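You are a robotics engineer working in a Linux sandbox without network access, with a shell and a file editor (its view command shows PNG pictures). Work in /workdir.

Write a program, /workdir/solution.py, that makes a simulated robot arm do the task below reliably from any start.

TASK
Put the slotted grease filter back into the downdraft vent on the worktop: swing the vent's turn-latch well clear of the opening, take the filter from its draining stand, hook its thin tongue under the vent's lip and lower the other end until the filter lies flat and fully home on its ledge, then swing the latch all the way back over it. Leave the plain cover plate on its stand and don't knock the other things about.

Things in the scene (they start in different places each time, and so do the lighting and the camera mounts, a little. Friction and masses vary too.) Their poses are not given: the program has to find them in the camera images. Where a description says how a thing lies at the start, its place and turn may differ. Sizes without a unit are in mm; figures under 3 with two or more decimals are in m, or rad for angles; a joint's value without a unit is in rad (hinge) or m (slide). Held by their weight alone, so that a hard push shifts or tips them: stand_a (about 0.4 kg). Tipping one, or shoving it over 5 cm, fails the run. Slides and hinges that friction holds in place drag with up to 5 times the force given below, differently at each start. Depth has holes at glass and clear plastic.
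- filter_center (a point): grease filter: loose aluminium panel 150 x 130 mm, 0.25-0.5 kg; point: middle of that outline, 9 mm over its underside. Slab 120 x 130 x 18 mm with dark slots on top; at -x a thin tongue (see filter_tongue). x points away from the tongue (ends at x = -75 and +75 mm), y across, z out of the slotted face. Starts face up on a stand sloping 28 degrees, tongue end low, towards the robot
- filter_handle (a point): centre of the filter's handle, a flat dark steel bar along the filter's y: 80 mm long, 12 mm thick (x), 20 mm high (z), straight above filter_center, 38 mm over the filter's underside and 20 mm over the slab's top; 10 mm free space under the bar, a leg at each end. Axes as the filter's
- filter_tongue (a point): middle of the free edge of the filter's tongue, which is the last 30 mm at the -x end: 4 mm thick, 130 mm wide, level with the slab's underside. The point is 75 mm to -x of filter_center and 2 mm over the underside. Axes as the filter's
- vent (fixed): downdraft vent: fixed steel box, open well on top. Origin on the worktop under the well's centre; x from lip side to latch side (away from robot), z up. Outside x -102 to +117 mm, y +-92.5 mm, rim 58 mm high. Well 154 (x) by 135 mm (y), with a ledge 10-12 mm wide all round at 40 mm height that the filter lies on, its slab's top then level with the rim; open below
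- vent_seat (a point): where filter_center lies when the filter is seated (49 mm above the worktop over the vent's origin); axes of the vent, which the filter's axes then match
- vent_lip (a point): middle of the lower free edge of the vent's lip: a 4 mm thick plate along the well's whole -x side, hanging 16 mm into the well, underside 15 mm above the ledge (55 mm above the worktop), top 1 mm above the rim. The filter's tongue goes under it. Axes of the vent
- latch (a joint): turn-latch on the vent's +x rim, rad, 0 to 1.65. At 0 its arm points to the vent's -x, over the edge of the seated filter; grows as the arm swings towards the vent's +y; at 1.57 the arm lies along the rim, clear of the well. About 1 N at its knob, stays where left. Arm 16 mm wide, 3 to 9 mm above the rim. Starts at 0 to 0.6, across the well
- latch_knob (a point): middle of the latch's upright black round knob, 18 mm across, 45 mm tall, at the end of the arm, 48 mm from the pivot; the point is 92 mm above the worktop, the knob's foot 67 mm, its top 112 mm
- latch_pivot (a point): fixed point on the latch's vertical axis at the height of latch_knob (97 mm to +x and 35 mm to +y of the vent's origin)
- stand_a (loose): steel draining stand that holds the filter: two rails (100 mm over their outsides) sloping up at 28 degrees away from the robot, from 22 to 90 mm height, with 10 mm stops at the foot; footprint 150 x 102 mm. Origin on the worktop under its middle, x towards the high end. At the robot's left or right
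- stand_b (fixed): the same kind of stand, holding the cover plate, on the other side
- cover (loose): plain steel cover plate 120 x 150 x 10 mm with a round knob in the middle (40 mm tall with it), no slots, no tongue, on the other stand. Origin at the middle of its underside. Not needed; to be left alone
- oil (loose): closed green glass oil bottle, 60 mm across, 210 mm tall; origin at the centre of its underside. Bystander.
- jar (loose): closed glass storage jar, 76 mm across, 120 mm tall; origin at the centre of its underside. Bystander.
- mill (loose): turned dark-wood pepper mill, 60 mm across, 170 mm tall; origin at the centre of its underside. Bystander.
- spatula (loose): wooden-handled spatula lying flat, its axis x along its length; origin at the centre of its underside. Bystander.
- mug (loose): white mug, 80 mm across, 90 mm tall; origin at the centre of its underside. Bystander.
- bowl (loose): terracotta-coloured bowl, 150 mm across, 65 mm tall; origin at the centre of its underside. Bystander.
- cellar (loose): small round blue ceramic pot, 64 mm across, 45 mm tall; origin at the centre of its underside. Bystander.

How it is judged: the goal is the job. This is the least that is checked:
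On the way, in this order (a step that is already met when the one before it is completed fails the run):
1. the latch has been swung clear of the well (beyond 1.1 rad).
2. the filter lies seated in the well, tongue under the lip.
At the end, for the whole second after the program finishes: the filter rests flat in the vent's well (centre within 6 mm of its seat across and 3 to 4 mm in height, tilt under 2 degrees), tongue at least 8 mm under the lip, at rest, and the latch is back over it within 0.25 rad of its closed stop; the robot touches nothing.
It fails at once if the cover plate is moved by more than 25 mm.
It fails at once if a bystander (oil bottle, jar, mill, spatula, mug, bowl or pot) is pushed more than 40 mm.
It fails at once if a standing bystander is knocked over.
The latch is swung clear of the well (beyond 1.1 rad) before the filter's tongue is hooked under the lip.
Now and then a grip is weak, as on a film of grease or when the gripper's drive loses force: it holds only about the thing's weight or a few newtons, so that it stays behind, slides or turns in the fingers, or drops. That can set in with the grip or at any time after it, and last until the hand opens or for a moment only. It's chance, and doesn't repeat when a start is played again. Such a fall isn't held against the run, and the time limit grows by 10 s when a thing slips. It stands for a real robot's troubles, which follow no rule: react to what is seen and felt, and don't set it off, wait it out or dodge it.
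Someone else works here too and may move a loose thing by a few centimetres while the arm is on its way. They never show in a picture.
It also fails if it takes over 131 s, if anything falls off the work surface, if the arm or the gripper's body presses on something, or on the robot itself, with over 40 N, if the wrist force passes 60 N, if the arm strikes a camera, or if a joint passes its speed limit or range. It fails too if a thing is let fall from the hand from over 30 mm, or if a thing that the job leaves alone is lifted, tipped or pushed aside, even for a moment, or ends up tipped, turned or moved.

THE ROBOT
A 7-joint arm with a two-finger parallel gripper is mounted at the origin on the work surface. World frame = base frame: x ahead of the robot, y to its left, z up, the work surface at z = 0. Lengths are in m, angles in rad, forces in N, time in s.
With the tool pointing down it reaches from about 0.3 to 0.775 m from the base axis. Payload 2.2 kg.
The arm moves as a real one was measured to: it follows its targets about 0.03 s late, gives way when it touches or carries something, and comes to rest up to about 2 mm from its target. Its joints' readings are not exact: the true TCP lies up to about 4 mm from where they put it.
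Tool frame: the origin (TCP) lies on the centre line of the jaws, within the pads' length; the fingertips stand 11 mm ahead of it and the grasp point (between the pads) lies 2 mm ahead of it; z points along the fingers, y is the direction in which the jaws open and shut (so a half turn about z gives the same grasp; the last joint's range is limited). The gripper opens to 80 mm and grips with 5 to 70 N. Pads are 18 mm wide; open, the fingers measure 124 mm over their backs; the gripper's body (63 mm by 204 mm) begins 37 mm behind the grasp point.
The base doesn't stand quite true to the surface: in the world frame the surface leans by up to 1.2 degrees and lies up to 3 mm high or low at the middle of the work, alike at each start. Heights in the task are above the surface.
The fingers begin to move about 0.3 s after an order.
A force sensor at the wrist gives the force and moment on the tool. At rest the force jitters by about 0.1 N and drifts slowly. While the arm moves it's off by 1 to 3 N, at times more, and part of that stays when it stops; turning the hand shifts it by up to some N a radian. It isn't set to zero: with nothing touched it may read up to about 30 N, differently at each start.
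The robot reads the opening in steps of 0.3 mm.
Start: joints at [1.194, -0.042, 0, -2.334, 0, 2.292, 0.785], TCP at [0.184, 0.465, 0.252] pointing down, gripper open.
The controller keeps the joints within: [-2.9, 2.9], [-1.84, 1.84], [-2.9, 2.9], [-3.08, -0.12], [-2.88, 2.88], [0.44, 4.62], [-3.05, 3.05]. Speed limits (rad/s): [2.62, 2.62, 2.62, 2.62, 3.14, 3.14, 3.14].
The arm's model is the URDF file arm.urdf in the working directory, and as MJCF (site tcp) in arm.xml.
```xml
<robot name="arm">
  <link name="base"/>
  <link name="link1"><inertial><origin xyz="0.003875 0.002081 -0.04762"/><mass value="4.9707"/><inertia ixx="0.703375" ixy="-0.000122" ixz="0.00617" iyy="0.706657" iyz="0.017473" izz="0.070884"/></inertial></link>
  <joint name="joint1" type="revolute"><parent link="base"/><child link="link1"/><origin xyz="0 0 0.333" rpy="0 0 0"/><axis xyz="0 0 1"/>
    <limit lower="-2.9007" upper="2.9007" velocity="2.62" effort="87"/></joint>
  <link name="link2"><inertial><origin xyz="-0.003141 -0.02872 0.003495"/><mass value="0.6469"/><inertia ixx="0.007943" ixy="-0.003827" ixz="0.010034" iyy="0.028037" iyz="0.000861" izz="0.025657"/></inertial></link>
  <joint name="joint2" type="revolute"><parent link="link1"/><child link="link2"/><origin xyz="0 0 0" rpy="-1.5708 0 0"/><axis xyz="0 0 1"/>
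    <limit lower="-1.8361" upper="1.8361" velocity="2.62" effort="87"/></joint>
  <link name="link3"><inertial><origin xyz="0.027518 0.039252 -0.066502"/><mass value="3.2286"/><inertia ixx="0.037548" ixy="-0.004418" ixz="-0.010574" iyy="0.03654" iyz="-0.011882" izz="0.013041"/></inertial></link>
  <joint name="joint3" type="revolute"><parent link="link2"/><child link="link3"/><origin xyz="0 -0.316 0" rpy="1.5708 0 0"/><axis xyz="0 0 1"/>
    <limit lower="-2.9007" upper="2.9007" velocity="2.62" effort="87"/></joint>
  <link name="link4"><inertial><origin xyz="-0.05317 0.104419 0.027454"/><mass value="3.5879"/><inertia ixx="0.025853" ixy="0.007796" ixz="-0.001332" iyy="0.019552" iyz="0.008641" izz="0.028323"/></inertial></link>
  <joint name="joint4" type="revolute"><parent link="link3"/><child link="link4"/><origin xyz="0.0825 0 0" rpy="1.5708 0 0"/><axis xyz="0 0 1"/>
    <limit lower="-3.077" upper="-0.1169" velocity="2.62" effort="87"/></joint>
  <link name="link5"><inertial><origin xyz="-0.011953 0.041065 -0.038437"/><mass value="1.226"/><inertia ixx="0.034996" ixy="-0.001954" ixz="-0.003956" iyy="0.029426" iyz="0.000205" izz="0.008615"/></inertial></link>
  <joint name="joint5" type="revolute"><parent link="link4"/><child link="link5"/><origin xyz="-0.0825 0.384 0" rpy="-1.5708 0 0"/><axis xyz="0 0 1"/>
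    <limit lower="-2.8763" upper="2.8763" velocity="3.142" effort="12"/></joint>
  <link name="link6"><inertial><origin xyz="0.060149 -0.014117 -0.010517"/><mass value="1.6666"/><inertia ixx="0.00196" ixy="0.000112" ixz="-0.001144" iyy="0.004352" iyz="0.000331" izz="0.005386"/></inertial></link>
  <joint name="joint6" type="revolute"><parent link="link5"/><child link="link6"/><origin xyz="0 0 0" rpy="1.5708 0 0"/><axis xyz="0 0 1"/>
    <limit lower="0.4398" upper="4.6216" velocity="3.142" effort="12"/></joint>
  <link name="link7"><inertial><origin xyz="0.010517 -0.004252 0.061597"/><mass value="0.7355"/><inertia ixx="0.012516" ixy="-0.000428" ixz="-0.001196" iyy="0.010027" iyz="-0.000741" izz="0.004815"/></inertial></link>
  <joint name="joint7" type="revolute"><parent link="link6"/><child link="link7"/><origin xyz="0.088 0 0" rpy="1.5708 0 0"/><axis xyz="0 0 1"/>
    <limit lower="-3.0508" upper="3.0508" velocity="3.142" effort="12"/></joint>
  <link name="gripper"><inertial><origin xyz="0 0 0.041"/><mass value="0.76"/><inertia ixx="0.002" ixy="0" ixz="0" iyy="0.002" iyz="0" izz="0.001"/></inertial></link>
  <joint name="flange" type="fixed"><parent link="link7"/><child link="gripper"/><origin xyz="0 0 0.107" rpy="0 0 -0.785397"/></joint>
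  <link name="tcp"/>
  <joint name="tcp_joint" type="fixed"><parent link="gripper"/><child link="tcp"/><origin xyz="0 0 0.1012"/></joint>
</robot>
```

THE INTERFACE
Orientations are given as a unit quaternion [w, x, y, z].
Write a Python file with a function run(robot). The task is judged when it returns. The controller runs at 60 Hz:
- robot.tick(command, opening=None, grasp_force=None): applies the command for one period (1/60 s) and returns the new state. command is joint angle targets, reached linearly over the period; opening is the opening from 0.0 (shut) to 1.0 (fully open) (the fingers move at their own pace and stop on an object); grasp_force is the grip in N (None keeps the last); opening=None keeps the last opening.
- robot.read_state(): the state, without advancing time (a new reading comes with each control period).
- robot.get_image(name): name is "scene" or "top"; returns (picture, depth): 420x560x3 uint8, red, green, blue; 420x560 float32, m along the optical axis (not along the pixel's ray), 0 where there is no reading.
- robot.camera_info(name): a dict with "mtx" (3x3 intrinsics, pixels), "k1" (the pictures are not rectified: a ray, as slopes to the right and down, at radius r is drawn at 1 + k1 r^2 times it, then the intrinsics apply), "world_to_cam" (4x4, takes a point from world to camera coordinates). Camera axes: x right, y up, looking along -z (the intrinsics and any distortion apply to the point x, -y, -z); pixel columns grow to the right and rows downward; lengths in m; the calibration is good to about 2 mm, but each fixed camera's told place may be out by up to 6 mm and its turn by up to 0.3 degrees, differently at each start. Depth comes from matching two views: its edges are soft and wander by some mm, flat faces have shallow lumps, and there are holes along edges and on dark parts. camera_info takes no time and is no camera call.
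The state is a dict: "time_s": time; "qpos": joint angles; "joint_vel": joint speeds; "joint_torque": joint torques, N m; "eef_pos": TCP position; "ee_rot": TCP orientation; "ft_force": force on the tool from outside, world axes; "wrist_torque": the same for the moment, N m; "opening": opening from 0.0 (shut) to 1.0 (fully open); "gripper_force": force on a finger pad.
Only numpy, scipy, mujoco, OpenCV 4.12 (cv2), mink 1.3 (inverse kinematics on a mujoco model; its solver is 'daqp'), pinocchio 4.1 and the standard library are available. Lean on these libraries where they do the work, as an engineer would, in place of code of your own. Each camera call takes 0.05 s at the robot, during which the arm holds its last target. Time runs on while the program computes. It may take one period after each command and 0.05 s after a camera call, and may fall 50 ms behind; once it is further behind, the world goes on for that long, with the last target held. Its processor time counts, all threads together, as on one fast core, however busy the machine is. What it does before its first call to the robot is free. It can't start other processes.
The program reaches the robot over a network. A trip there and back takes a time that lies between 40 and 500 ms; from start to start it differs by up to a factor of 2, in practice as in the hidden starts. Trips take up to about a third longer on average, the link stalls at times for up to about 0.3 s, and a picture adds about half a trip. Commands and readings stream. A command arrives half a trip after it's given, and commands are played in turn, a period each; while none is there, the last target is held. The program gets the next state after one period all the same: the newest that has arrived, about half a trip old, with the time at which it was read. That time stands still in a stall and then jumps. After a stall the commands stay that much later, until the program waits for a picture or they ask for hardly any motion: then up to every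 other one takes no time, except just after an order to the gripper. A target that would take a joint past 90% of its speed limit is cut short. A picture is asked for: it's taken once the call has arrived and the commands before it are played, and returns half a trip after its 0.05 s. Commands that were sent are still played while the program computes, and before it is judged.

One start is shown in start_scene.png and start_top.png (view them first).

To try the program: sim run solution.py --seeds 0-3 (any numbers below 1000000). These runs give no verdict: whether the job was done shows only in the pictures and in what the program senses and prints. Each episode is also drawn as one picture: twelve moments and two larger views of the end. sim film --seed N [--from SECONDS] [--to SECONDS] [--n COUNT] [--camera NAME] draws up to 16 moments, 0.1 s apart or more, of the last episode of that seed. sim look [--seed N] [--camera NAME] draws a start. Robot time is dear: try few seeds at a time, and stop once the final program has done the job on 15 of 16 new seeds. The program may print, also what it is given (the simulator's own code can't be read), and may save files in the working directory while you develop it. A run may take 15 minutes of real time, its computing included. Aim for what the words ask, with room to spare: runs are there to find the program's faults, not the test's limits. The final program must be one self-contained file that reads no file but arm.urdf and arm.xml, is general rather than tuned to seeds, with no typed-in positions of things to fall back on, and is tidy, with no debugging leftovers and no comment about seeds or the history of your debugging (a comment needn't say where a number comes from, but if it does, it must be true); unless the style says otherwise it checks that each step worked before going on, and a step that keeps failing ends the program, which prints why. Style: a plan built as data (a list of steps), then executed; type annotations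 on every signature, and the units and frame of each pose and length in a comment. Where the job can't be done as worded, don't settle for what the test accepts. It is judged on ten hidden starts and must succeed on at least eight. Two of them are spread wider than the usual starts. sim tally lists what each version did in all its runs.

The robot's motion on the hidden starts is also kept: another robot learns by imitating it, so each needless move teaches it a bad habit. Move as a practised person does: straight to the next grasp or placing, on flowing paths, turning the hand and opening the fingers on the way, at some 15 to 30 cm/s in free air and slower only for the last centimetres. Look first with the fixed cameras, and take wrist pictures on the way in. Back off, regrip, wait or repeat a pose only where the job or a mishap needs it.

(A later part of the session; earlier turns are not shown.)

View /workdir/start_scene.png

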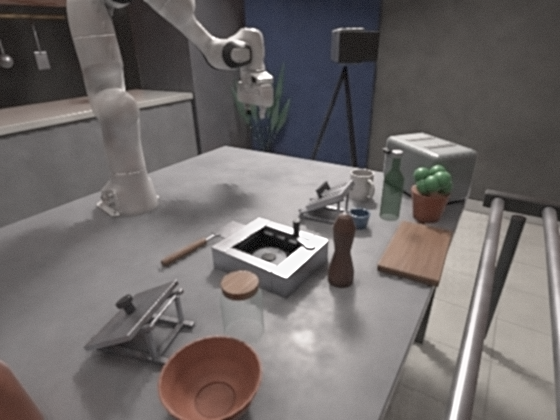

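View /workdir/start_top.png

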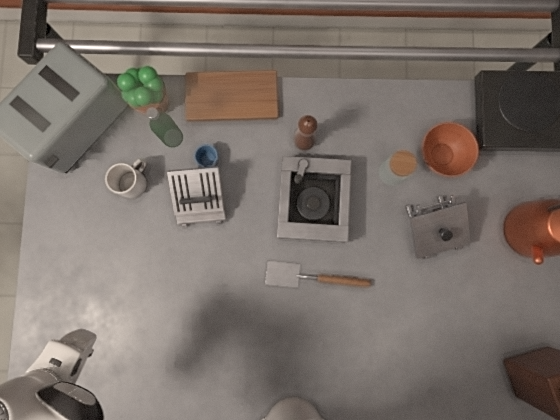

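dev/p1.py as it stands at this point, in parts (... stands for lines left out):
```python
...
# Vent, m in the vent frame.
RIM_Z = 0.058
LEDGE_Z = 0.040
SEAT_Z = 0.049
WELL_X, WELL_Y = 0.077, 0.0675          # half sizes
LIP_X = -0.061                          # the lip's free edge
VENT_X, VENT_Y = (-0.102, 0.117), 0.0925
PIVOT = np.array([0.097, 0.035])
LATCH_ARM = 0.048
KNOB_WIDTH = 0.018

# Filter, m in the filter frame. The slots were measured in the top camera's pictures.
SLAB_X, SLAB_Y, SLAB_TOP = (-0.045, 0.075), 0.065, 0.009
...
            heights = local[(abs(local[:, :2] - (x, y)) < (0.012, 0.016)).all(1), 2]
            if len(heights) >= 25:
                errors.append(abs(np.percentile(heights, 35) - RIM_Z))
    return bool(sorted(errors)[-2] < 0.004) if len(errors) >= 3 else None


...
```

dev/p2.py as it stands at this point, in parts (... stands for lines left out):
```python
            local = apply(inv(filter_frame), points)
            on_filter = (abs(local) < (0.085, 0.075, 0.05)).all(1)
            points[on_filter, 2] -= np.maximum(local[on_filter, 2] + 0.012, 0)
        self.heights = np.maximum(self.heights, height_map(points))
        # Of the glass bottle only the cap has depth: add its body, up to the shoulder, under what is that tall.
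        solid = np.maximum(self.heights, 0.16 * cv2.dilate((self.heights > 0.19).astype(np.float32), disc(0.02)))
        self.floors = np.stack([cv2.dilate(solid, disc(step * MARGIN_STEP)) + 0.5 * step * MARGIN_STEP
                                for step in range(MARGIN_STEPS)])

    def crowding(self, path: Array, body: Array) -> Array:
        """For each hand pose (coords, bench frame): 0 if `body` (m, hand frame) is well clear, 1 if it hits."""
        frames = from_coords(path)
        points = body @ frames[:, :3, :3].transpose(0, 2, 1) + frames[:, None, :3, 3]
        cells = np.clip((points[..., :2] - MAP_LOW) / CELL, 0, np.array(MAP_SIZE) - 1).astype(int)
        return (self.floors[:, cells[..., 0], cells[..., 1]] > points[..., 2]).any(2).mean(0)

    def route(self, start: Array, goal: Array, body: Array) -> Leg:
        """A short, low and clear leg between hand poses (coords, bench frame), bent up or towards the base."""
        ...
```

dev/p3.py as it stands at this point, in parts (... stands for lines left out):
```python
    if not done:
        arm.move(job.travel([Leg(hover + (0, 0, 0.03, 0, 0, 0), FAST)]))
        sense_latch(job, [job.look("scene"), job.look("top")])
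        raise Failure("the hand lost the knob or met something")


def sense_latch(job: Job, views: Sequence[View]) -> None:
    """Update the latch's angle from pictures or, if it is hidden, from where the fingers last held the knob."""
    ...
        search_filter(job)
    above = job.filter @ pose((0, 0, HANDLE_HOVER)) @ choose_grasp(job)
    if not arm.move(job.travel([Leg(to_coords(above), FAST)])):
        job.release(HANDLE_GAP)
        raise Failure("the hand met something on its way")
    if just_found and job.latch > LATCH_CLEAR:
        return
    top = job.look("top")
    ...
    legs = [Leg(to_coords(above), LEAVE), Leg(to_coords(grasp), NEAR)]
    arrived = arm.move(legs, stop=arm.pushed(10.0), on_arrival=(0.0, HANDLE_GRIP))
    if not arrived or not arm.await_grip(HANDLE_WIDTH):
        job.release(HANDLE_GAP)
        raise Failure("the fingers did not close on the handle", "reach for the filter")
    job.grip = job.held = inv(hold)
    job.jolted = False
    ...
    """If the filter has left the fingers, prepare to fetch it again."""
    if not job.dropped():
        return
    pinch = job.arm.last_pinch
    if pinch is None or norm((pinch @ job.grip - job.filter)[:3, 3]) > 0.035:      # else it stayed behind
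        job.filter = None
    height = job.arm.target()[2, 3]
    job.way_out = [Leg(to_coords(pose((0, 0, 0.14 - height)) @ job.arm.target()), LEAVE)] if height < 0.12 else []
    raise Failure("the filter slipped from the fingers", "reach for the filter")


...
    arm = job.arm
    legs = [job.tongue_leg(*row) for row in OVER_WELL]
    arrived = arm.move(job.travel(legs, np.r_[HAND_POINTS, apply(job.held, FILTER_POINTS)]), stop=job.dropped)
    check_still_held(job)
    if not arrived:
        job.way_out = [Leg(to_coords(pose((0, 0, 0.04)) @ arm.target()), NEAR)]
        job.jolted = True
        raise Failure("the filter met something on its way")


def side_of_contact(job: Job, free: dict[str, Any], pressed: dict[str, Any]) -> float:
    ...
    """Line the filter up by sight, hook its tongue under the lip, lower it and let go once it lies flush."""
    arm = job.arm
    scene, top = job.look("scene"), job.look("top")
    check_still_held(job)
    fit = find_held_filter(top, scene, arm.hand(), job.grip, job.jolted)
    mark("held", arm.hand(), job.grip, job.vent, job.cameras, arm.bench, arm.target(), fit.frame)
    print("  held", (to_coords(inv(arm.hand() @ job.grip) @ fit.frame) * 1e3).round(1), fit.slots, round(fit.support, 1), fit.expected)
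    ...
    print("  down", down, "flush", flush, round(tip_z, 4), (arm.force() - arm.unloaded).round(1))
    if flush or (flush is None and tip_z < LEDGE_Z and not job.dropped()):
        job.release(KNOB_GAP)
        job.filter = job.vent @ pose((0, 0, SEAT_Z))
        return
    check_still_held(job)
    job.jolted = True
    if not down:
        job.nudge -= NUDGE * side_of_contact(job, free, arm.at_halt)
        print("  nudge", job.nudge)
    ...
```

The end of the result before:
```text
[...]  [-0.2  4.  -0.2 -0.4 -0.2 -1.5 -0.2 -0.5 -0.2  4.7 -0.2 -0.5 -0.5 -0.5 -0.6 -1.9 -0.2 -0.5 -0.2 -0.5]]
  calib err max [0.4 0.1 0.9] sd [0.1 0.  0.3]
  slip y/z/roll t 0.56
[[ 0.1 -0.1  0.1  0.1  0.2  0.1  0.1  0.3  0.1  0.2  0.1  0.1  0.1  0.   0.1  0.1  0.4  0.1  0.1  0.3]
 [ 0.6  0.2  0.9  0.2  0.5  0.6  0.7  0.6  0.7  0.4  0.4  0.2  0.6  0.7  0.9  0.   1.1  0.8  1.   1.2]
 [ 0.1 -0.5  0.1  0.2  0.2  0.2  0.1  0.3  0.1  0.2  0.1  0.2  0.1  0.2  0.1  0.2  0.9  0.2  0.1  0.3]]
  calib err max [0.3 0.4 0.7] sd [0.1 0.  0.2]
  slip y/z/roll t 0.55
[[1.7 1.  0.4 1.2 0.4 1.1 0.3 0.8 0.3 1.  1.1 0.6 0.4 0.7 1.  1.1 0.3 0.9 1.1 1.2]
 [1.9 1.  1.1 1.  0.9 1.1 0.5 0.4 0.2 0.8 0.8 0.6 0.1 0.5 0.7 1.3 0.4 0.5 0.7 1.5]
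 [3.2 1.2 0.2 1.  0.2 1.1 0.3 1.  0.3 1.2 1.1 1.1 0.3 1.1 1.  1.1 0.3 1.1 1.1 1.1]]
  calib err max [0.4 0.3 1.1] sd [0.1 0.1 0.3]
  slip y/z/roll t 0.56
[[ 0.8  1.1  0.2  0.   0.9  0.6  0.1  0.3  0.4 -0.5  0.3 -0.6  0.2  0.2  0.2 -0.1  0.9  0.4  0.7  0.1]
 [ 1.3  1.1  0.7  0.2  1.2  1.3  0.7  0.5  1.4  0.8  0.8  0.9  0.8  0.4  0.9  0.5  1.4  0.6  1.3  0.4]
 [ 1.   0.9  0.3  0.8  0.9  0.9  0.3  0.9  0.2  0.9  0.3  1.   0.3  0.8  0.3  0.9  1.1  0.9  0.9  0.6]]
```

```bash
cd /workdir; python - <<'E'
import re
def rep(a,b):
    global s
    assert s.count(a)==1,a
    s=s.replace(a,b)
s=open("dev/p1.py").read()+open("dev/p2.py").read()+open("dev/p3.py").read()
s=re.sub(r'\n *(mark\(.*|print\("  .*)','',s)
rep("sorted(errors)[-2] < 0.004","sorted(errors)[-2] < 0.005")
rep('''height_map(points))
        # Of the glass''','''height_map(points))
        self.grow()

    def move_knob(self, vent: Array, before: float, after: float) -> None:
        """Note that the latch of the vent (bench frame) has swung between two angles (rad)."""
        for angle, radius, height in ((before, 0.022, RIM_Z + 0.01), (after, 0.012, KNOB_TOP_Z)):       # m
            row, col = (apply(vent, (*knob_at(angle), 0))[:2] - MAP_LOW) / CELL
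            cv2.circle(self.heights, (int(col), int(row)), round(radius / CELL), height, -1)
        self.grow()

    def grow(self) -> None:
        """Work out how low a point may go (m, bench frame) for each grade of clearance."""
        # Of the glass''')
rep("KNOB_WIDTH = 0.018\n","KNOB_WIDTH, KNOB_TOP_Z = 0.018, 0.112\n")
rep('''        raise Failure("the hand lost the knob or met something")
''','''        raise Failure("the hand lost the knob or met something")
    job.obstacles.move_knob(job.vent, job.latch, goal)
''')
rep('''        job.release(HANDLE_GAP)
        raise Failure("the fingers did not''','''        job.release(HANDLE_GAP)
        job.filter = None
        raise Failure("the fingers did not''')
a=s.index("    pinch = job.arm.last_pinch\n    if pinch is None");b=s.index('    raise Failure("the filter slipped')
s=s[:a]+'''    pinch, hand = job.arm.last_pinch, job.arm.target()
    stayed_behind = pinch is not None and norm((pinch @ job.grip - job.filter)[:3, 3]) < 0.035
    if job.jolted or not stayed_behind:
        job.filter = None
        rise = 0.15 - hand[2, 3]        # m
        job.way_out = [Leg(to_coords(pose((0, 0, rise)) @ hand), LEAVE)] if rise > 0.01 else []
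'''+s[b:]
rep('''    check_still_held(job)
    job.jolted = True
''','''    job.jolted = True
    check_still_held(job)
''')
rep('''        job.filter = job.vent @ pose((0, 0, SEAT_Z))
''','')
rep("SEAT_Z = 0.049\n","")
open("solution.py","w").write(s)
E
awk 'length>120{print FILENAME": "FNR}' solution.py; wc solution.py; sed -n '/^# -* keeping clear/,$p' solution.py | head -290
```

```bash
cd /workdir; sed -n '/^# -* the job/,$p' solution.py
```

```text
solution.py: 492
 1150  7655 59857 solution.py
# ---------------------------------------------------------------- keeping clear

FAST, LEAVE, NEAR = 0.27, 0.16, 0.1         # m/s: in free air, moving off, and for the last centimetres
MARGIN_STEP, MARGIN_STEPS = 0.008, 6        # m; clearance is graded in this many steps
# Points (m, hand frame) on the underside of the gripper's body and wrist, and with the fingers added.
BODY_POINTS = np.r_[grid(np.linspace(-0.102, 0.102, 11), [-0.032, 0.0, 0.032], [0.037]),
                    grid([-0.02, 0.0, 0.02], [-0.046, 0.046], [0.1]),
                    grid([-0.12, -0.09, -0.06], [-0.05, 0.0, 0.05], [0.17])]
HAND_POINTS = np.r_[BODY_POINTS, grid([-0.04, -0.02, 0.02, 0.04], [0.0], [-0.009])]
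# Points (m, filter frame) on the filter's underside.
FILTER_POINTS = grid(np.linspace(-0.075, 0.075, 7), np.linspace(-SLAB_Y, SLAB_Y, 6), [-0.009])


class Leg(NamedTuple):
    """One stretch of the hand's path."""
    goal: Array                             # hand coords, bench frame
    speed: float                            # m/s
    bend: Sequence[float] = (0, 0, 0)       # m, bench frame: how far its middle lies off the straight line

    def path(self, start: Array, count: int) -> Array:
        """Hand coords (bench frame) from `start` to the goal in `count` steps."""
        share = np.linspace(0, 1, count + 1)[:, None]
        return start + share * (self.goal - start) + np.sin(np.pi * share).clip(0) ** 0.8 * (*self.bend, 0, 0, 0)


class Obstacles:
    """Heights (m, bench frame) of all that stands on the surface, wherever the top camera has seen it."""

    def __init__(self) -> None:
        self.heights = np.zeros(MAP_SIZE, np.float32)
        self.floors = np.zeros((MARGIN_STEPS, *MAP_SIZE), np.float32)

    def update(self, top: View, arm: Array, filter_frame: Array | None) -> None:
        """Take in a picture, leaving out the arm (points along it, m) and the filter (pose); bench frame."""
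        close, around = np.zeros((2, *top.depth.shape), np.uint8)
        for pixel, depth in zip(*top.project(arm)):
            for mask, radius in ((close, 0.075), (around, 0.16)):       # m
                cv2.circle(mask, tuple(pixel.astype(int).tolist()), int(radius * top.focal[0] / depth), 1, -1)
        cloud = top.cloud()
        outline = cv2.dilate(around & top.valid & (cloud[..., 2] > 0.25), np.ones((15, 15)))    # depth smears at edges
        points = cloud[top.valid & (close == 0) & (outline == 0)]
        if filter_frame is not None:
            local = apply(inv(filter_frame), points)
            on_filter = (abs(local) < (0.085, 0.075, 0.05)).all(1)
            points[on_filter, 2] -= np.maximum(local[on_filter, 2] + 0.012, 0)
        self.heights = np.maximum(self.heights, height_map(points))
        self.grow()

    def move_knob(self, vent: Array, before: float, after: float) -> None:
        """Note that the latch of the vent (bench frame) has swung between two angles (rad)."""
        for angle, radius, height in ((before, 0.022, RIM_Z + 0.01), (after, 0.012, KNOB_TOP_Z)):       # m
            row, col = (apply(vent, (*knob_at(angle), 0))[:2] - MAP_LOW) / CELL
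            cv2.circle(self.heights, (int(col), int(row)), round(radius / CELL), height, -1)
        self.grow()

    def grow(self) -> None:
        """Work out how low a point may go (m, bench frame) for each grade of clearance."""
        # Of the glass bottle only the cap has depth: add its body, up to the shoulder, under what is that tall.
        solid = np.maximum(self.heights, 0.16 * cv2.dilate((self.heights > 0.19).astype(np.float32), disc(0.02)))
        self.floors = np.stack([cv2.dilate(solid, disc(step * MARGIN_STEP)) + 0.5 * step * MARGIN_STEP
                                for step in range(MARGIN_STEPS)])

    def crowding(self, path: Array, body: Array) -> Array:
        """For each hand pose (coords, bench frame): 0 if `body` (m, hand frame) is well clear, 1 if it hits."""
        frames = from_coords(path)
        points = body @ frames[:, :3, :3].transpose(0, 2, 1) + frames[:, None, :3, 3]
        cells = np.clip((points[..., :2] - MAP_LOW) / CELL, 0, np.array(MAP_SIZE) - 1).astype(int)
        return (self.floors[:, cells[..., 0], cells[..., 1]] > points[..., 2]).any(2).mean(0)

    def route(self, start: Array, goal: Array, body: Array) -> Leg:
        """A short, low and clear leg between hand poses (coords, bench frame), bent up or towards the base."""
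        inward = -(start[:2] + goal[:2]) / norm(start[:2] + goal[:2])

        def cost(leg: Leg) -> float:
            path = leg.path(start, 32)
            length = norm(np.diff(path[:, :3], axis=0), axis=1).sum()       # m
            cramped = max(0.36 - norm(path[:, :2], axis=1).min(), 0)        # m too near the base
            return length + 1.2 * leg.bend[2] + 20 * cramped + 0.4 * (self.crowding(path, body) ** 4).sum()

        return min((Leg(goal, FAST, (*bow * inward, lift)) for bow in (-0.04, 0, 0.03, 0.06, 0.1, 0.15, 0.2)
                    for lift in (0, 0.02, 0.04, 0.07, 0.1, 0.14, 0.19)), key=cost)


def disc(radius: float) -> Array:
    """A disc of `radius` (m) in cells of the height map."""
    size = 2 * round(radius / CELL) + 1
    return cv2.getStructuringElement(cv2.MORPH_ELLIPSE, (size, size))


# ---------------------------------------------------------------- the arm

RATE = 60                   # control periods a second
FULL_OPENING = 0.08         # m
FINGER_DELAY = 0.3          # s from an order to the fingers' moving
JOINT_SPEEDS = np.array([1.1, 1.1, 1.1, 1.2, 1.5, 1.5, 1.7])    # rad/s
BLEND = 0.45                # s over which starts, stops and corners are rounded
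SENSOR_Z = 0.21             # m, hand frame: the point that the wrist's moment is taken about
OVERLOAD = 25.0             # N at the wrist that halts any move
TCP_IN_HAND = np.array([[0, 1, 0, 0], [1, 0, 0, 0], [0, 0, -1, 0.002], [0, 0, 0, 1]], float)    # pose
# How much each joint minds leaving the plain posture: the elbow and the forearm stay unrolled.
PLAINNESS = np.array([0, 0, 2.0, 0, 0.7, 0, 0])
Order = tuple[float, float]     # gap between the fingers (m) and grip (N)


class Arm:
    """Streams hand paths (bench frame) to the robot and keeps its latest readings."""

    def __init__(self, robot: Any) -> None:
        model = mujoco.MjModel.from_xml_path("arm.xml")
        self.solver = mink.Configuration(model)
        self.reach = mink.FrameTask("tcp", "site", position_cost=3.0, orientation_cost=0.5)
        self.posture = mink.PostureTask(model, cost=0.0)
        self.limits = [mink.ConfigurationLimit(model, min_distance_from_limits=0.06)]
        self.robot = robot
        self.state = robot.read_state()
        self.bench = np.eye(4)                                              # pose in the world frame
        self.sent = deque([self.state["qpos"]], maxlen=2 * RATE)            # joint targets (rad), newest first
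        self.lags = deque([RATE // 2], maxlen=15)                           # periods from command to reading
        self.forces = deque([self.state["ft_force"]], maxlen=6)             # N, world frame
        self.unloaded = self.state["ft_force"]                              # N, world frame
        self.order: Order = (FULL_OPENING, 20.0)
        self.at_halt = self.state                   # the reading that last halted a move
        self.last_pinch: Array | None = None        # hand's pose (bench frame) when the pads last pressed

    def hand_at(self, joints: Array) -> Array:
        """Pose (bench frame) of the hand at joint angles (rad)."""
        self.solver.update(joints)
        tcp = self.solver.get_transform_frame_to_world("tcp", "site").as_matrix()
        return inv(self.bench) @ tcp @ inv(TCP_IN_HAND)

    def target(self) -> Array:
        """Pose (bench frame) that the hand was last sent to."""
        return self.hand_at(self.sent[0])

    def hand(self) -> Array:
        """Pose (bench frame) of the hand by the latest reading."""
        return self.hand_at(self.state["qpos"])

    def skeleton(self) -> Array:
        """Points (m, bench frame) along the links and the hand's body."""
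        body = apply(self.target(), grid([-0.05, 0.0, 0.05], [0.0], [0.02, 0.07]))
        joints = apply(inv(self.bench), self.solver.data.xpos)
        return np.r_[np.linspace(joints[:-1], joints[1:], 6).reshape(-1, 3), body]

    def width(self) -> float:
        """The gap between the fingers (m)."""
        return self.state["opening"] * FULL_OPENING

    def force(self) -> Array:
        """The wrist force (N, world frame) over the last 0.1 s, with the sensor's offset still in it."""
        return np.mean(self.forces, 0)

    def pushed(self, limit: float) -> Callable[[], bool]:
        """A test of whether the wrist force has changed by over `limit` (N) from what it is now."""
        before = self.force()
        return lambda: bool(norm(self.force() - before) > limit)

    def refresh(self) -> None:
        """Take up the readings again after waiting for a picture."""
        self.state = self.robot.read_state()
        self.forces.clear()
        self.forces.append(self.state["ft_force"])

    def tick(self, joints: Array) -> None:
        """One control period towards joint angles (rad)."""
        self.sent.appendleft(joints)
        self.state = self.robot.tick(joints, self.order[0] / FULL_OPENING, self.order[1])
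        self.forces.append(self.state["ft_force"])
        if norm(self.state["joint_vel"]) > 0.2:
            self.lags.append(int(norm(np.array(self.sent) - self.state["qpos"], axis=1).argmin()))
        if self.state["gripper_force"] > 1.0 and self.width() > 0.006:
            self.last_pinch = self.hand()

    def hold(self, seconds: float) -> None:
        """Keep still."""
        for _ in range(round(seconds * RATE)):
            self.tick(self.sent[0])

    def solve(self, frame: Array, seed: Array, posture: Array, weights: Array, rounds: int) -> tuple[Array, float]:
        """Joint angles (rad) near `seed` for a hand pose (bench frame), drawn to `posture`; and the pose error."""
        self.solver.update(seed)
        self.reach.set_target(mink.SE3.from_matrix(self.bench @ frame @ TCP_IN_HAND))
        self.posture.set_target(posture)
        self.posture.set_cost(weights)
        for _ in range(rounds):
            step = mink.solve_ik(self.solver, [self.reach, self.posture], 1.0, "daqp", damping=1e-4, limits=self.limits)
            self.solver.integrate_inplace(step / max(1.0, norm(step) / 0.4), 1.0)
            if norm(step) < 2e-3:
                break
        return self.solver.q, float(norm(self.reach.compute_error(self.solver)))

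    def plain_joints(self, frame: Array, seed: Array | None = None) -> tuple[Array, float]:
        """The plainest joint angles (rad) for a hand pose (bench frame), and the pose error left."""
        if seed is None:
            bearing = np.arctan2(frame[1, 3], frame[0, 3])
            yaw = (to_coords(frame)[3] - bearing + 1.25 * np.pi) % (2 * np.pi) - 1.25 * np.pi
            seed = np.array([bearing, 0.3, 0, -2.1, 0, 2.5, np.clip(-np.pi / 4 - yaw, -2.9, 2.9)])
        return self.solve(frame, seed, np.zeros(7), 0.006 * PLAINNESS, 30)

    def plan(self, legs: Sequence[Leg]) -> Array:
        """Joint angles (rad) for each control period along `legs`, smoothed into one flowing move."""
        here = to_coords(self.target())
        joints, times = [self.sent[0]], [0.0]
        for leg in legs:
            distance = norm((leg.goal - here)[:3]) + norm(leg.bend)
            first = joints[-1]
            last, error = self.plain_joints(from_coords(leg.goal), first if distance < 0.07 else None)
            if error > 0.03:
                raise Failure("the way leads out of the arm's reach")
            count = int(distance / 0.015) + 1
            turn = (last - first) @ (1, 0, 1, 0, -1, 0, -1)     # rad: about the yaw that the joints make
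            here[3] += 2 * np.pi * round((leg.goal[3] - here[3] - turn) / (2 * np.pi))
            path = leg.path(here, count)
            for index in range(1, count + 1):
                # Leaning on the even blend of the end postures carries the wrist calmly past its singularity.
                blend = first + (last - first) * index / count
                joints.append(last if index == count else self.solve(
                    from_coords(path[index]), joints[-1] + (last - first) / count, blend, np.full(7, 0.06), 3)[0])
                turning = (abs(joints[-1] - joints[-2]) / JOINT_SPEEDS).max()
                times.append(times[-1] + max(norm((path[index] - path[index - 1])[:3]) / leg.speed, turning, 1e-4))
            here = leg.goal.copy()
        window = np.hanning(round(BLEND * RATE) + 2)[1:-1]
        clock = np.arange(1 - len(window), times[-1] * RATE + len(window)) / RATE
        return np.stack([np.convolve(np.interp(clock, times, column), window / window.sum(), "valid")
                         for column in np.transpose(joints)], 1)

    def move(self, legs: Sequence[Leg], stop: Callable[[], bool] = lambda: False,
             on_arrival: Order | None = None) -> bool:
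        """Flow through `legs`; returns False if `stop` or a hard push called a halt on the way.

        The order `on_arrival` is timed so that the fingers move as the hand arrives.
        """
        path = self.plan(legs)
        limit = max(OVERLOAD, norm(self.force() - self.unloaded) + 10)      # N; it may always back off
        for index, joints in enumerate(path):
            if on_arrival and len(path) - index <= FINGER_DELAY * RATE:
                self.order = on_arrival
            self.tick(joints)
            if stop() or norm(self.force() - self.unloaded) > limit:
                self.at_halt = self.state
                for place in index + np.cumsum(np.linspace(1, 0, 11)[1:]):
                    self.tick(np.array([np.interp(place, range(len(path)), column) for column in path.T]))
                self.hold(np.median(self.lags) / RATE)      # until the readings show where it stopped
                return False
        return True

    def await_grip(self, width: float) -> bool:
        """Wait for the closing fingers; returns whether they press on something `width` (m) thick."""
        for _ in range(2 * RATE):
            self.tick(self.sent[0])
            if abs(self.width() - width) < 0.001 and self.state["gripper_force"] > 1.0:
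                return True
            if self.width() < width / 2:
                break
        return False

    def let_go(self, width: float) -> None:
        """Open the fingers to `width` (m), giving them time to come off."""
        self.order = (width, self.order[1])
        self.hold(FINGER_DELAY + 0.03)


# ---------------------------------------------------------------- the job

LATCH_OPEN, LATCH_SHUT = 1.6, -0.1          # rad; shut is aimed past the stop, as the arm gives way
LATCH_CLEAR, LATCH_HOME = 1.25, 0.18        # rad; what the checks ask for
KNOB_GRASP_Z, KNOB_HOVER_Z = 0.1, 0.148     # m, vent frame
HANDLE_HOVER = 0.06                         # m along the filter's z, from the grasp to where it is looked at
KNOB_GAP, HANDLE_GAP = 0.044, 0.052         # m between the fingers on the way in
KNOB_GRIP, HANDLE_GRIP = 6.0, 60.0          # N
UPHILL = 0.004                              # m along the filter's x: grasp so as not to push on the stand's stops
# The tongue tip's way in: x and z (m, vent frame), the filter's slope (degrees), speed (m/s).
OVER_WELL = ((-0.044, 0.088, 18, FAST), (-0.048, 0.072, 18, NEAR))
HOOK_AND_LOWER = ((-0.050, 0.062, 18, 0.04),
                  (-0.052, 0.053, 18, 0.018),       # the tongue enters between the side walls
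                  (-0.056, 0.0435, 17, 0.035),
                  (-0.0750, 0.0425, 13, 0.035),     # and slides under the lip
                  (-0.0750, 0.0410, 4, 0.04),
                  (-0.0745, 0.0375, 0, 0.025))      # pressed lightly on the ledge
NUDGE = 0.0025                              # m to aim away from a side of the rim that the tongue has met


@dataclass
class Job:
    """What the robot knows; poses are in the bench frame unless said otherwise."""
    robot: Any
    arm: Arm
    obstacles: Obstacles = field(default_factory=Obstacles)
    cameras: dict[str, Array] = field(default_factory=dict)
    vent: Array = field(default_factory=lambda: np.eye(4))
```

```text
# ---------------------------------------------------------------- the job

LATCH_OPEN, LATCH_SHUT = 1.6, -0.1          # rad; shut is aimed past the stop, as the arm gives way
LATCH_CLEAR, LATCH_HOME = 1.25, 0.18        # rad; what the checks ask for
KNOB_GRASP_Z, KNOB_HOVER_Z = 0.1, 0.148     # m, vent frame
HANDLE_HOVER = 0.06                         # m along the filter's z, from the grasp to where it is looked at
KNOB_GAP, HANDLE_GAP = 0.044, 0.052         # m between the fingers on the way in
KNOB_GRIP, HANDLE_GRIP = 6.0, 60.0          # N
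UPHILL = 0.004                              # m along the filter's x: grasp so as not to push on the stand's stops
# The tongue tip's way in: x and z (m, vent frame), the filter's slope (degrees), speed (m/s).
OVER_WELL = ((-0.044, 0.088, 18, FAST), (-0.048, 0.072, 18, NEAR))
HOOK_AND_LOWER = ((-0.050, 0.062, 18, 0.04),
                  (-0.052, 0.053, 18, 0.018),       # the tongue enters between the side walls
                  (-0.056, 0.0435, 17, 0.035),
                  (-0.0750, 0.0425, 13, 0.035),     # and slides under the lip
                  (-0.0750, 0.0410, 4, 0.04),
                  (-0.0745, 0.0375, 0, 0.025))      # pressed lightly on the ledge
NUDGE = 0.0025                              # m to aim away from a side of the rim that the tongue has met


@dataclass
class Job:
    """What the robot knows; poses are in the bench frame unless said otherwise."""
    robot: Any
    arm: Arm
    obstacles: Obstacles = field(default_factory=Obstacles)
    cameras: dict[str, Array] = field(default_factory=dict)
    vent: Array = field(default_factory=lambda: np.eye(4))
    latch: float = 0.0                      # rad
    filter: Array | None = None             # where it lies; None when that is not known
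    grip: Array = field(default_factory=lambda: np.eye(4))      # the filter's pose in the hand frame, as grasped
    held: Array = field(default_factory=lambda: np.eye(4))      # and as last seen, from the hand's target
    jolted: bool = False                    # whether the held filter has met something since
    overreach: float = 0.0                  # m along the vent's x: where the hand is seen less where it is read
    nudge: float = 0.0                      # m along the vent's y, added to the aim
    way_out: list[Leg] = field(default_factory=list)            # how the next move must begin

    def look(self, name: str) -> View:
        """A picture from the camera `name`."""
        view = View(*self.robot.get_image(name), self.robot.camera_info(name), self.cameras[name])
        self.arm.refresh()
        return view

    def travel(self, legs: Sequence[Leg], body: Array = HAND_POINTS) -> list[Leg]:
        """The way out of the present spot, a clear route for `body` (m, hand frame), then `legs`."""
        way, self.way_out = self.way_out, []
        start = way[-1].goal if way else to_coords(self.arm.target())
        return [*way, self.obstacles.route(start, legs[0].goal, body), *legs[1:]]

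    def release(self, gap: float) -> None:
        """Open the fingers to `gap` (m); the next move first draws them straight back."""
        self.arm.let_go(gap)
        self.way_out = [Leg(to_coords(self.arm.target() @ pose((0, 0, 0.048))), LEAVE)]

    def tongue_leg(self, x: float, z: float, slope: float, speed: float, y: float = 0.0) -> Leg:
        """The leg that puts the tongue's tip at x, y, z (m, vent frame) with the filter at `slope` (degrees)."""
        frame = self.vent @ pose((x, y, z), (0, -np.radians(slope), 0)) @ pose(-TONGUE_TIP)
        return Leg(to_coords(frame @ inv(self.held)), speed)

    def dropped(self) -> bool:
        """Whether the fingers have closed on nothing."""
        return self.arm.width() < 0.6 * HANDLE_WIDTH


def survey(job: Job) -> None:
    """Find the surface, the vent, the latch, the filter and the things in the way."""
    job.cameras = {name: inv(job.robot.camera_info(name)["world_to_cam"]) for name in ("top", "scene")}
    views = {name: job.look(name) for name in job.cameras}
    job.arm.bench, job.vent = calibrate(views)
    job.cameras = {name: view.camera for name, view in views.items()}
    latch, fit = find_latch(list(views.values()), job.vent), find_filter(views["top"])
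    if latch is None or fit is None:
        raise Failure(f"the {'filter' if fit is None else 'latch'} is not to be seen")
    job.latch, job.filter = latch, fit.frame
    job.obstacles.update(views["top"], job.arm.skeleton(), job.filter)


def latch_arc(job: Job, goal: float) -> Array:
    """Hand poses (coords, bench frame) that take the knob to the angle `goal` (rad).

    The jaws face along the knob's path and turn with it, as far as the neighbours allow.
    """
    angles = np.linspace(job.latch, goal, 16)
    tangent = np.pi / 2 - angles        # rad, vent frame
    places = apply(job.vent, np.c_[knob_at(angles) - (job.overreach, 0), np.full(len(angles), KNOB_GRASP_Z)])
    vent_yaw, hand_yaw = to_coords(job.vent)[3], to_coords(job.arm.target())[3]
    bearing = np.arctan2(places[:, 1], places[:, 0])
    arcs = []
    for follow in (1.0, 0.5, 0.0):
        for offset in np.radians(np.arange(-135, 31, 15)):
            yaws = tangent.mean() + follow * (tangent - tangent.mean()) + offset
            arc = np.c_[places, vent_yaw + yaws, np.zeros((len(angles), 2))]
            cost = (12 * job.obstacles.crowding(arc, BODY_POINTS).max() ** 4 + 0.3 * (1 - follow)
                    + np.mean(np.sin(yaws - tangent) ** 2) + 0.1 * abs(arc[0, 3] - hand_yaw))
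            if abs(arc[:, 3] - bearing + np.pi / 4).max() < 2.85:       # the last joint's range
                arcs.append((cost, arc))
    return min(arcs, key=lambda option: option[0])[1]


def swing_latch(job: Job, goal: float) -> None:
    """Take the knob, swing it to `goal` (rad) and let go."""
    arm, arc = job.arm, latch_arc(job, goal)
    hover = arc[0] + (0, 0, KNOB_HOVER_Z - KNOB_GRASP_Z, 0, 0, 0)
    arm.order, arm.last_pinch = (KNOB_GAP, KNOB_GRIP), None
    done = arm.move(job.travel([Leg(hover, FAST), Leg(arc[0], NEAR)]), on_arrival=(0.0, KNOB_GRIP))
    if done:
        arm.hold(0.25)
        done = arm.move([Leg(coords, 0.08) for coords in arc[1:]], stop=lambda: arm.width() < 0.6 * KNOB_WIDTH)
    job.release(KNOB_GAP)
    if not done:
        arm.move(job.travel([Leg(hover + (0, 0, 0.03, 0, 0, 0), FAST)]))
        sense_latch(job, [job.look("scene"), job.look("top")])
        raise Failure("the hand lost the knob or met something")
    job.obstacles.move_knob(job.vent, job.latch, goal)


def sense_latch(job: Job, views: Sequence[View]) -> None:
    """Update the latch's angle from pictures or, if it is hidden, from where the fingers last held the knob."""
    angle = find_latch(views, job.vent)
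    if angle is not None:
        job.latch = angle
    elif job.arm.last_pinch is not None:
        arm = (inv(job.vent) @ job.arm.last_pinch)[:2, 3] - PIVOT       # m, vent frame
        if abs(norm(arm) - LATCH_ARM) < 0.015:
            job.latch = float(np.arctan2(arm[1], -arm[0]))


def open_latch(job: Job) -> None:
    """Swing the latch along the rim; the next step's picture checks it."""
    swing_latch(job, LATCH_OPEN)


def search_filter(job: Job) -> None:
    """Find a filter that has got away, moving the arm out of the top camera's sight if need be."""
    top = job.look("top")
    fit = find_filter(top)
    if fit is None or fit.support < 35:
        x, y = job.arm.target()[:2, 3]
        bearing = np.arctan2(y, x) + (0.75 if y > -0.15 else -0.5)      # rad, round the base
        aside = np.array([0.42 * np.cos(bearing), 0.42 * np.sin(bearing), 0.28, bearing / 2, 0, 0])
        job.arm.move(job.travel([Leg(aside, FAST)]))
        top = job.look("top")
        fit = find_filter(top)
    if fit is None:
        raise Failure("the filter is not to be seen lying face up")
    job.filter = fit.frame
    job.obstacles.update(top, job.arm.skeleton(), job.filter)


def choose_grasp(job: Job, seed: Array | None = None) -> Array:
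    """The hand's pose at the handle (filter frame), rolled about the jaws' axis if wrist or neighbours need it.

    `seed` is the joint angles (rad) to come from, once the hand is over the filter.
    """
    def cost(roll: float) -> float:
        above, hand = (job.filter @ pose((0, 0, HANDLE_Z + height), (roll, 0, 0)) for height in (HANDLE_HOVER, 0))
        first = job.arm.plain_joints(above, seed)[0]
        last, error = job.arm.plain_joints(hand, first)
        travel = norm(last - first) + (0 if seed is None else norm(first - seed))       # rad
        crowding = job.obstacles.crowding(to_coords(hand)[None], BODY_POINTS)[0]
        return (norm(PLAINNESS * first) ** 2 + norm(PLAINNESS * last) ** 2 + 4 * travel ** 2
                + (5 * roll) ** 2 + (50 * error) ** 2 + 16 * crowding ** 4)

    rough = min(np.radians(np.arange(-24, 25, 6)), key=cost)
    return pose((0, 0, HANDLE_Z), (min(rough + np.radians([-3, -1.5, 0, 1.5, 3]), key=cost), 0, 0))


def reach_filter(job: Job) -> None:
    """Go to just above the handle and look again: is the filter still there, and the latch clear?"""
    arm = job.arm
    arm.order = (HANDLE_GAP, HANDLE_GRIP)
    just_found = job.filter is None
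    if just_found:
        search_filter(job)
    above = job.filter @ pose((0, 0, HANDLE_HOVER)) @ choose_grasp(job)
    if not arm.move(job.travel([Leg(to_coords(above), FAST)])):
        job.release(HANDLE_GAP)
        raise Failure("the hand met something on its way")
    if just_found and job.latch > LATCH_CLEAR:
        return
    top = job.look("top")
    job.filter = track_filter(top, job.filter)
    job.obstacles.update(top, arm.skeleton(), job.filter)
    if job.latch < LATCH_CLEAR:     # the angle last seen, from before the swing
        sense_latch(job, [top])
    if job.latch < LATCH_CLEAR:
        raise Failure(f"the latch is only at {job.latch:.2f} rad", "open the latch")
    if job.filter is None:
        raise Failure("the filter is no longer where it was")


def way_out_of_well(job: Job) -> list[Leg]:
    """Legs that unhook the held filter, if its tongue is in the well, and raise it over the rim."""
    frame = inv(job.vent) @ job.arm.target() @ job.held      # filter in the vent frame
    x, y, z = apply(frame, TONGUE_TIP)
    if not (-WELL_X - 0.005 < x < -0.03 and abs(y) < 0.012 and z < RIM_Z - 0.003):
        return []
    legs = [job.tongue_leg(x, z, 14, 0.05, y)] if to_coords(frame)[4] > -np.radians(14) else []
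    return legs + [job.tongue_leg(max(x, -0.053), z + 0.001, 18, 0.05, y), job.tongue_leg(-0.048, 0.072, 18, NEAR, y)]


def grasp_filter(job: Job) -> None:
    """Close the fingers on the handle."""
    arm, hold = job.arm, choose_grasp(job, job.arm.sent[0])
    grasp, above = (job.filter @ pose((UPHILL, 0, height)) @ hold for height in (0, 0.04))
    if job.obstacles.crowding(to_coords(grasp)[None], BODY_POINTS)[0] == 1:
        raise Failure("there is no room for the hand at the handle", "reach for the filter")
    legs = [Leg(to_coords(above), LEAVE), Leg(to_coords(grasp), NEAR)]
    arrived = arm.move(legs, stop=arm.pushed(10.0), on_arrival=(0.0, HANDLE_GRIP))
    if not arrived or not arm.await_grip(HANDLE_WIDTH):
        job.release(HANDLE_GAP)
        job.filter = None
        raise Failure("the fingers did not close on the handle", "reach for the filter")
    job.grip = job.held = inv(hold)
    job.jolted = False
    job.way_out = way_out_of_well(job) or [Leg(to_coords(pose((0, 0, 0.035)) @ grasp), 0.13)]


def check_still_held(job: Job) -> None:
    """If the filter has left the fingers, prepare to fetch it again."""
    if not job.dropped():
        return
    pinch, hand = job.arm.last_pinch, job.arm.target()
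    stayed_behind = pinch is not None and norm((pinch @ job.grip - job.filter)[:3, 3]) < 0.035
    if job.jolted or not stayed_behind:
        job.filter = None
        rise = 0.15 - hand[2, 3]        # m
        job.way_out = [Leg(to_coords(pose((0, 0, rise)) @ hand), LEAVE)] if rise > 0.01 else []
    raise Failure("the filter slipped from the fingers", "reach for the filter")


def carry_filter(job: Job) -> None:
    """Bring the tongue just over the well and measure how the filter sits in the hand."""
    arm = job.arm
    legs = [job.tongue_leg(*row) for row in OVER_WELL]
    arrived = arm.move(job.travel(legs, np.r_[HAND_POINTS, apply(job.held, FILTER_POINTS)]), stop=job.dropped)
    check_still_held(job)
    if not arrived:
        job.way_out = [Leg(to_coords(pose((0, 0, 0.04)) @ arm.target()), NEAR)]
        job.jolted = True
        raise Failure("the filter met something on its way")


def side_of_contact(job: Job, free: dict[str, Any], pressed: dict[str, Any]) -> float:
    """Where the filter is held up, from readings before and in contact: -1 at its -y edge to +1 at its +y edge."""
    axes = (job.arm.bench @ job.vent)[:3, :3]
    force, moment = ((pressed[key] - free[key]) @ axes for key in ("ft_force", "wrist_torque"))     # vent frame
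    hand = inv(job.vent) @ job.arm.hand_at(pressed["qpos"])
    lever = apply(hand, (0, 0, SENSOR_Z)) - apply(hand @ job.held, TONGUE_TIP)      # m, vent frame
    roll_moment = (moment + np.cross(lever, force))[0]                              # N m
    return float(np.clip(roll_moment / (SLAB_Y * norm(force)), -1, 1))


def hook_filter(job: Job) -> None:
    """Line the filter up by sight, hook its tongue under the lip, lower it and let go once it lies flush."""
    arm = job.arm
    scene, top = job.look("scene"), job.look("top")
    check_still_held(job)
    fit = find_held_filter(top, scene, arm.hand(), job.grip, job.jolted)
    job.held = inv(arm.target()) @ fit.frame
    job.overreach = (inv(job.vent) @ (fit.frame - arm.hand() @ job.grip))[0, 3]
    job.obstacles.update(top, np.r_[arm.skeleton(), apply(fit.frame, FILTER_POINTS / 2)], None)
    free, pushed = arm.state, arm.pushed(11.0)
    down = arm.move([job.tongue_leg(*row, job.nudge) for row in HOOK_AND_LOWER], stop=lambda: pushed() or job.dropped())
    flush = lies_flush(job.look("scene"), job.vent)
    tip_z = apply(inv(job.vent) @ arm.target() @ job.held, TONGUE_TIP)[2]       # m, vent frame
    if flush or (flush is None and tip_z < LEDGE_Z and not job.dropped()):
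        job.release(KNOB_GAP)
        return
    job.jolted = True
    check_still_held(job)
    if not down:
        job.nudge -= NUDGE * side_of_contact(job, free, arm.at_halt)
    arm.move(way_out_of_well(job) or [job.tongue_leg(*OVER_WELL[1])], stop=job.dropped)
    raise Failure("the filter did not go home")


def close_latch(job: Job) -> None:
    """Swing the latch back to its stop."""
    swing_latch(job, LATCH_SHUT)


def withdraw(job: Job) -> None:
    """Lift the hand clear and check the latch and the filter."""
    job.way_out = []
    job.arm.move([Leg(to_coords(pose((0, 0, 0.08)) @ job.arm.target()), LEAVE)])
    scene = job.look("scene")
    sense_latch(job, [scene])
    flush = lies_flush(scene, job.vent)
    if flush is False:
        job.filter = None
        raise Failure("the filter does not lie flush", "open the latch")
    if job.latch > LATCH_HOME:
        raise Failure(f"the latch is still at {job.latch:.2f} rad", "close the latch")


@dataclass(frozen=True)
class Step:
    """One step of the plan; its action raises Failure if its check shows that it did not work."""
    name: str
    action: Callable[[Job], None]
    tries: int = 3


PLAN = [Step("survey the worktop", survey),
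        Step("open the latch", open_latch),
        Step("reach for the filter", reach_filter, tries=4),
        Step("grasp the filter", grasp_filter),
        Step("carry the filter", carry_filter, tries=4),
        Step("hook and lower the filter", hook_filter, tries=6),
        Step("close the latch", close_latch),
        Step("withdraw", withdraw)]


def run(robot: Any) -> None:
    """Execute the plan, going back to an earlier step where a check fails."""
    job = Job(robot, Arm(robot))
    names = [step.name for step in PLAN]
    failures = dict.fromkeys(names, 0)
    index = 0
    while index < len(PLAN):
        step = PLAN[index]
        try:
            step.action(job)
            index += 1
        except Failure as failure:
            failures[step.name] += 1
            print(f"{job.arm.state['time_s']:.1f} s, {step.name}: {failure}")
            if failures[step.name] >= step.tries:
                print(f"Giving up: '{step.name}' failed {step.tries} times; the last time, {failure}.")
                return
            index = names.index(failure.resume or step.name)
    print(f"Done: the filter is seated and the latch is at {job.latch:.2f} rad.")
```

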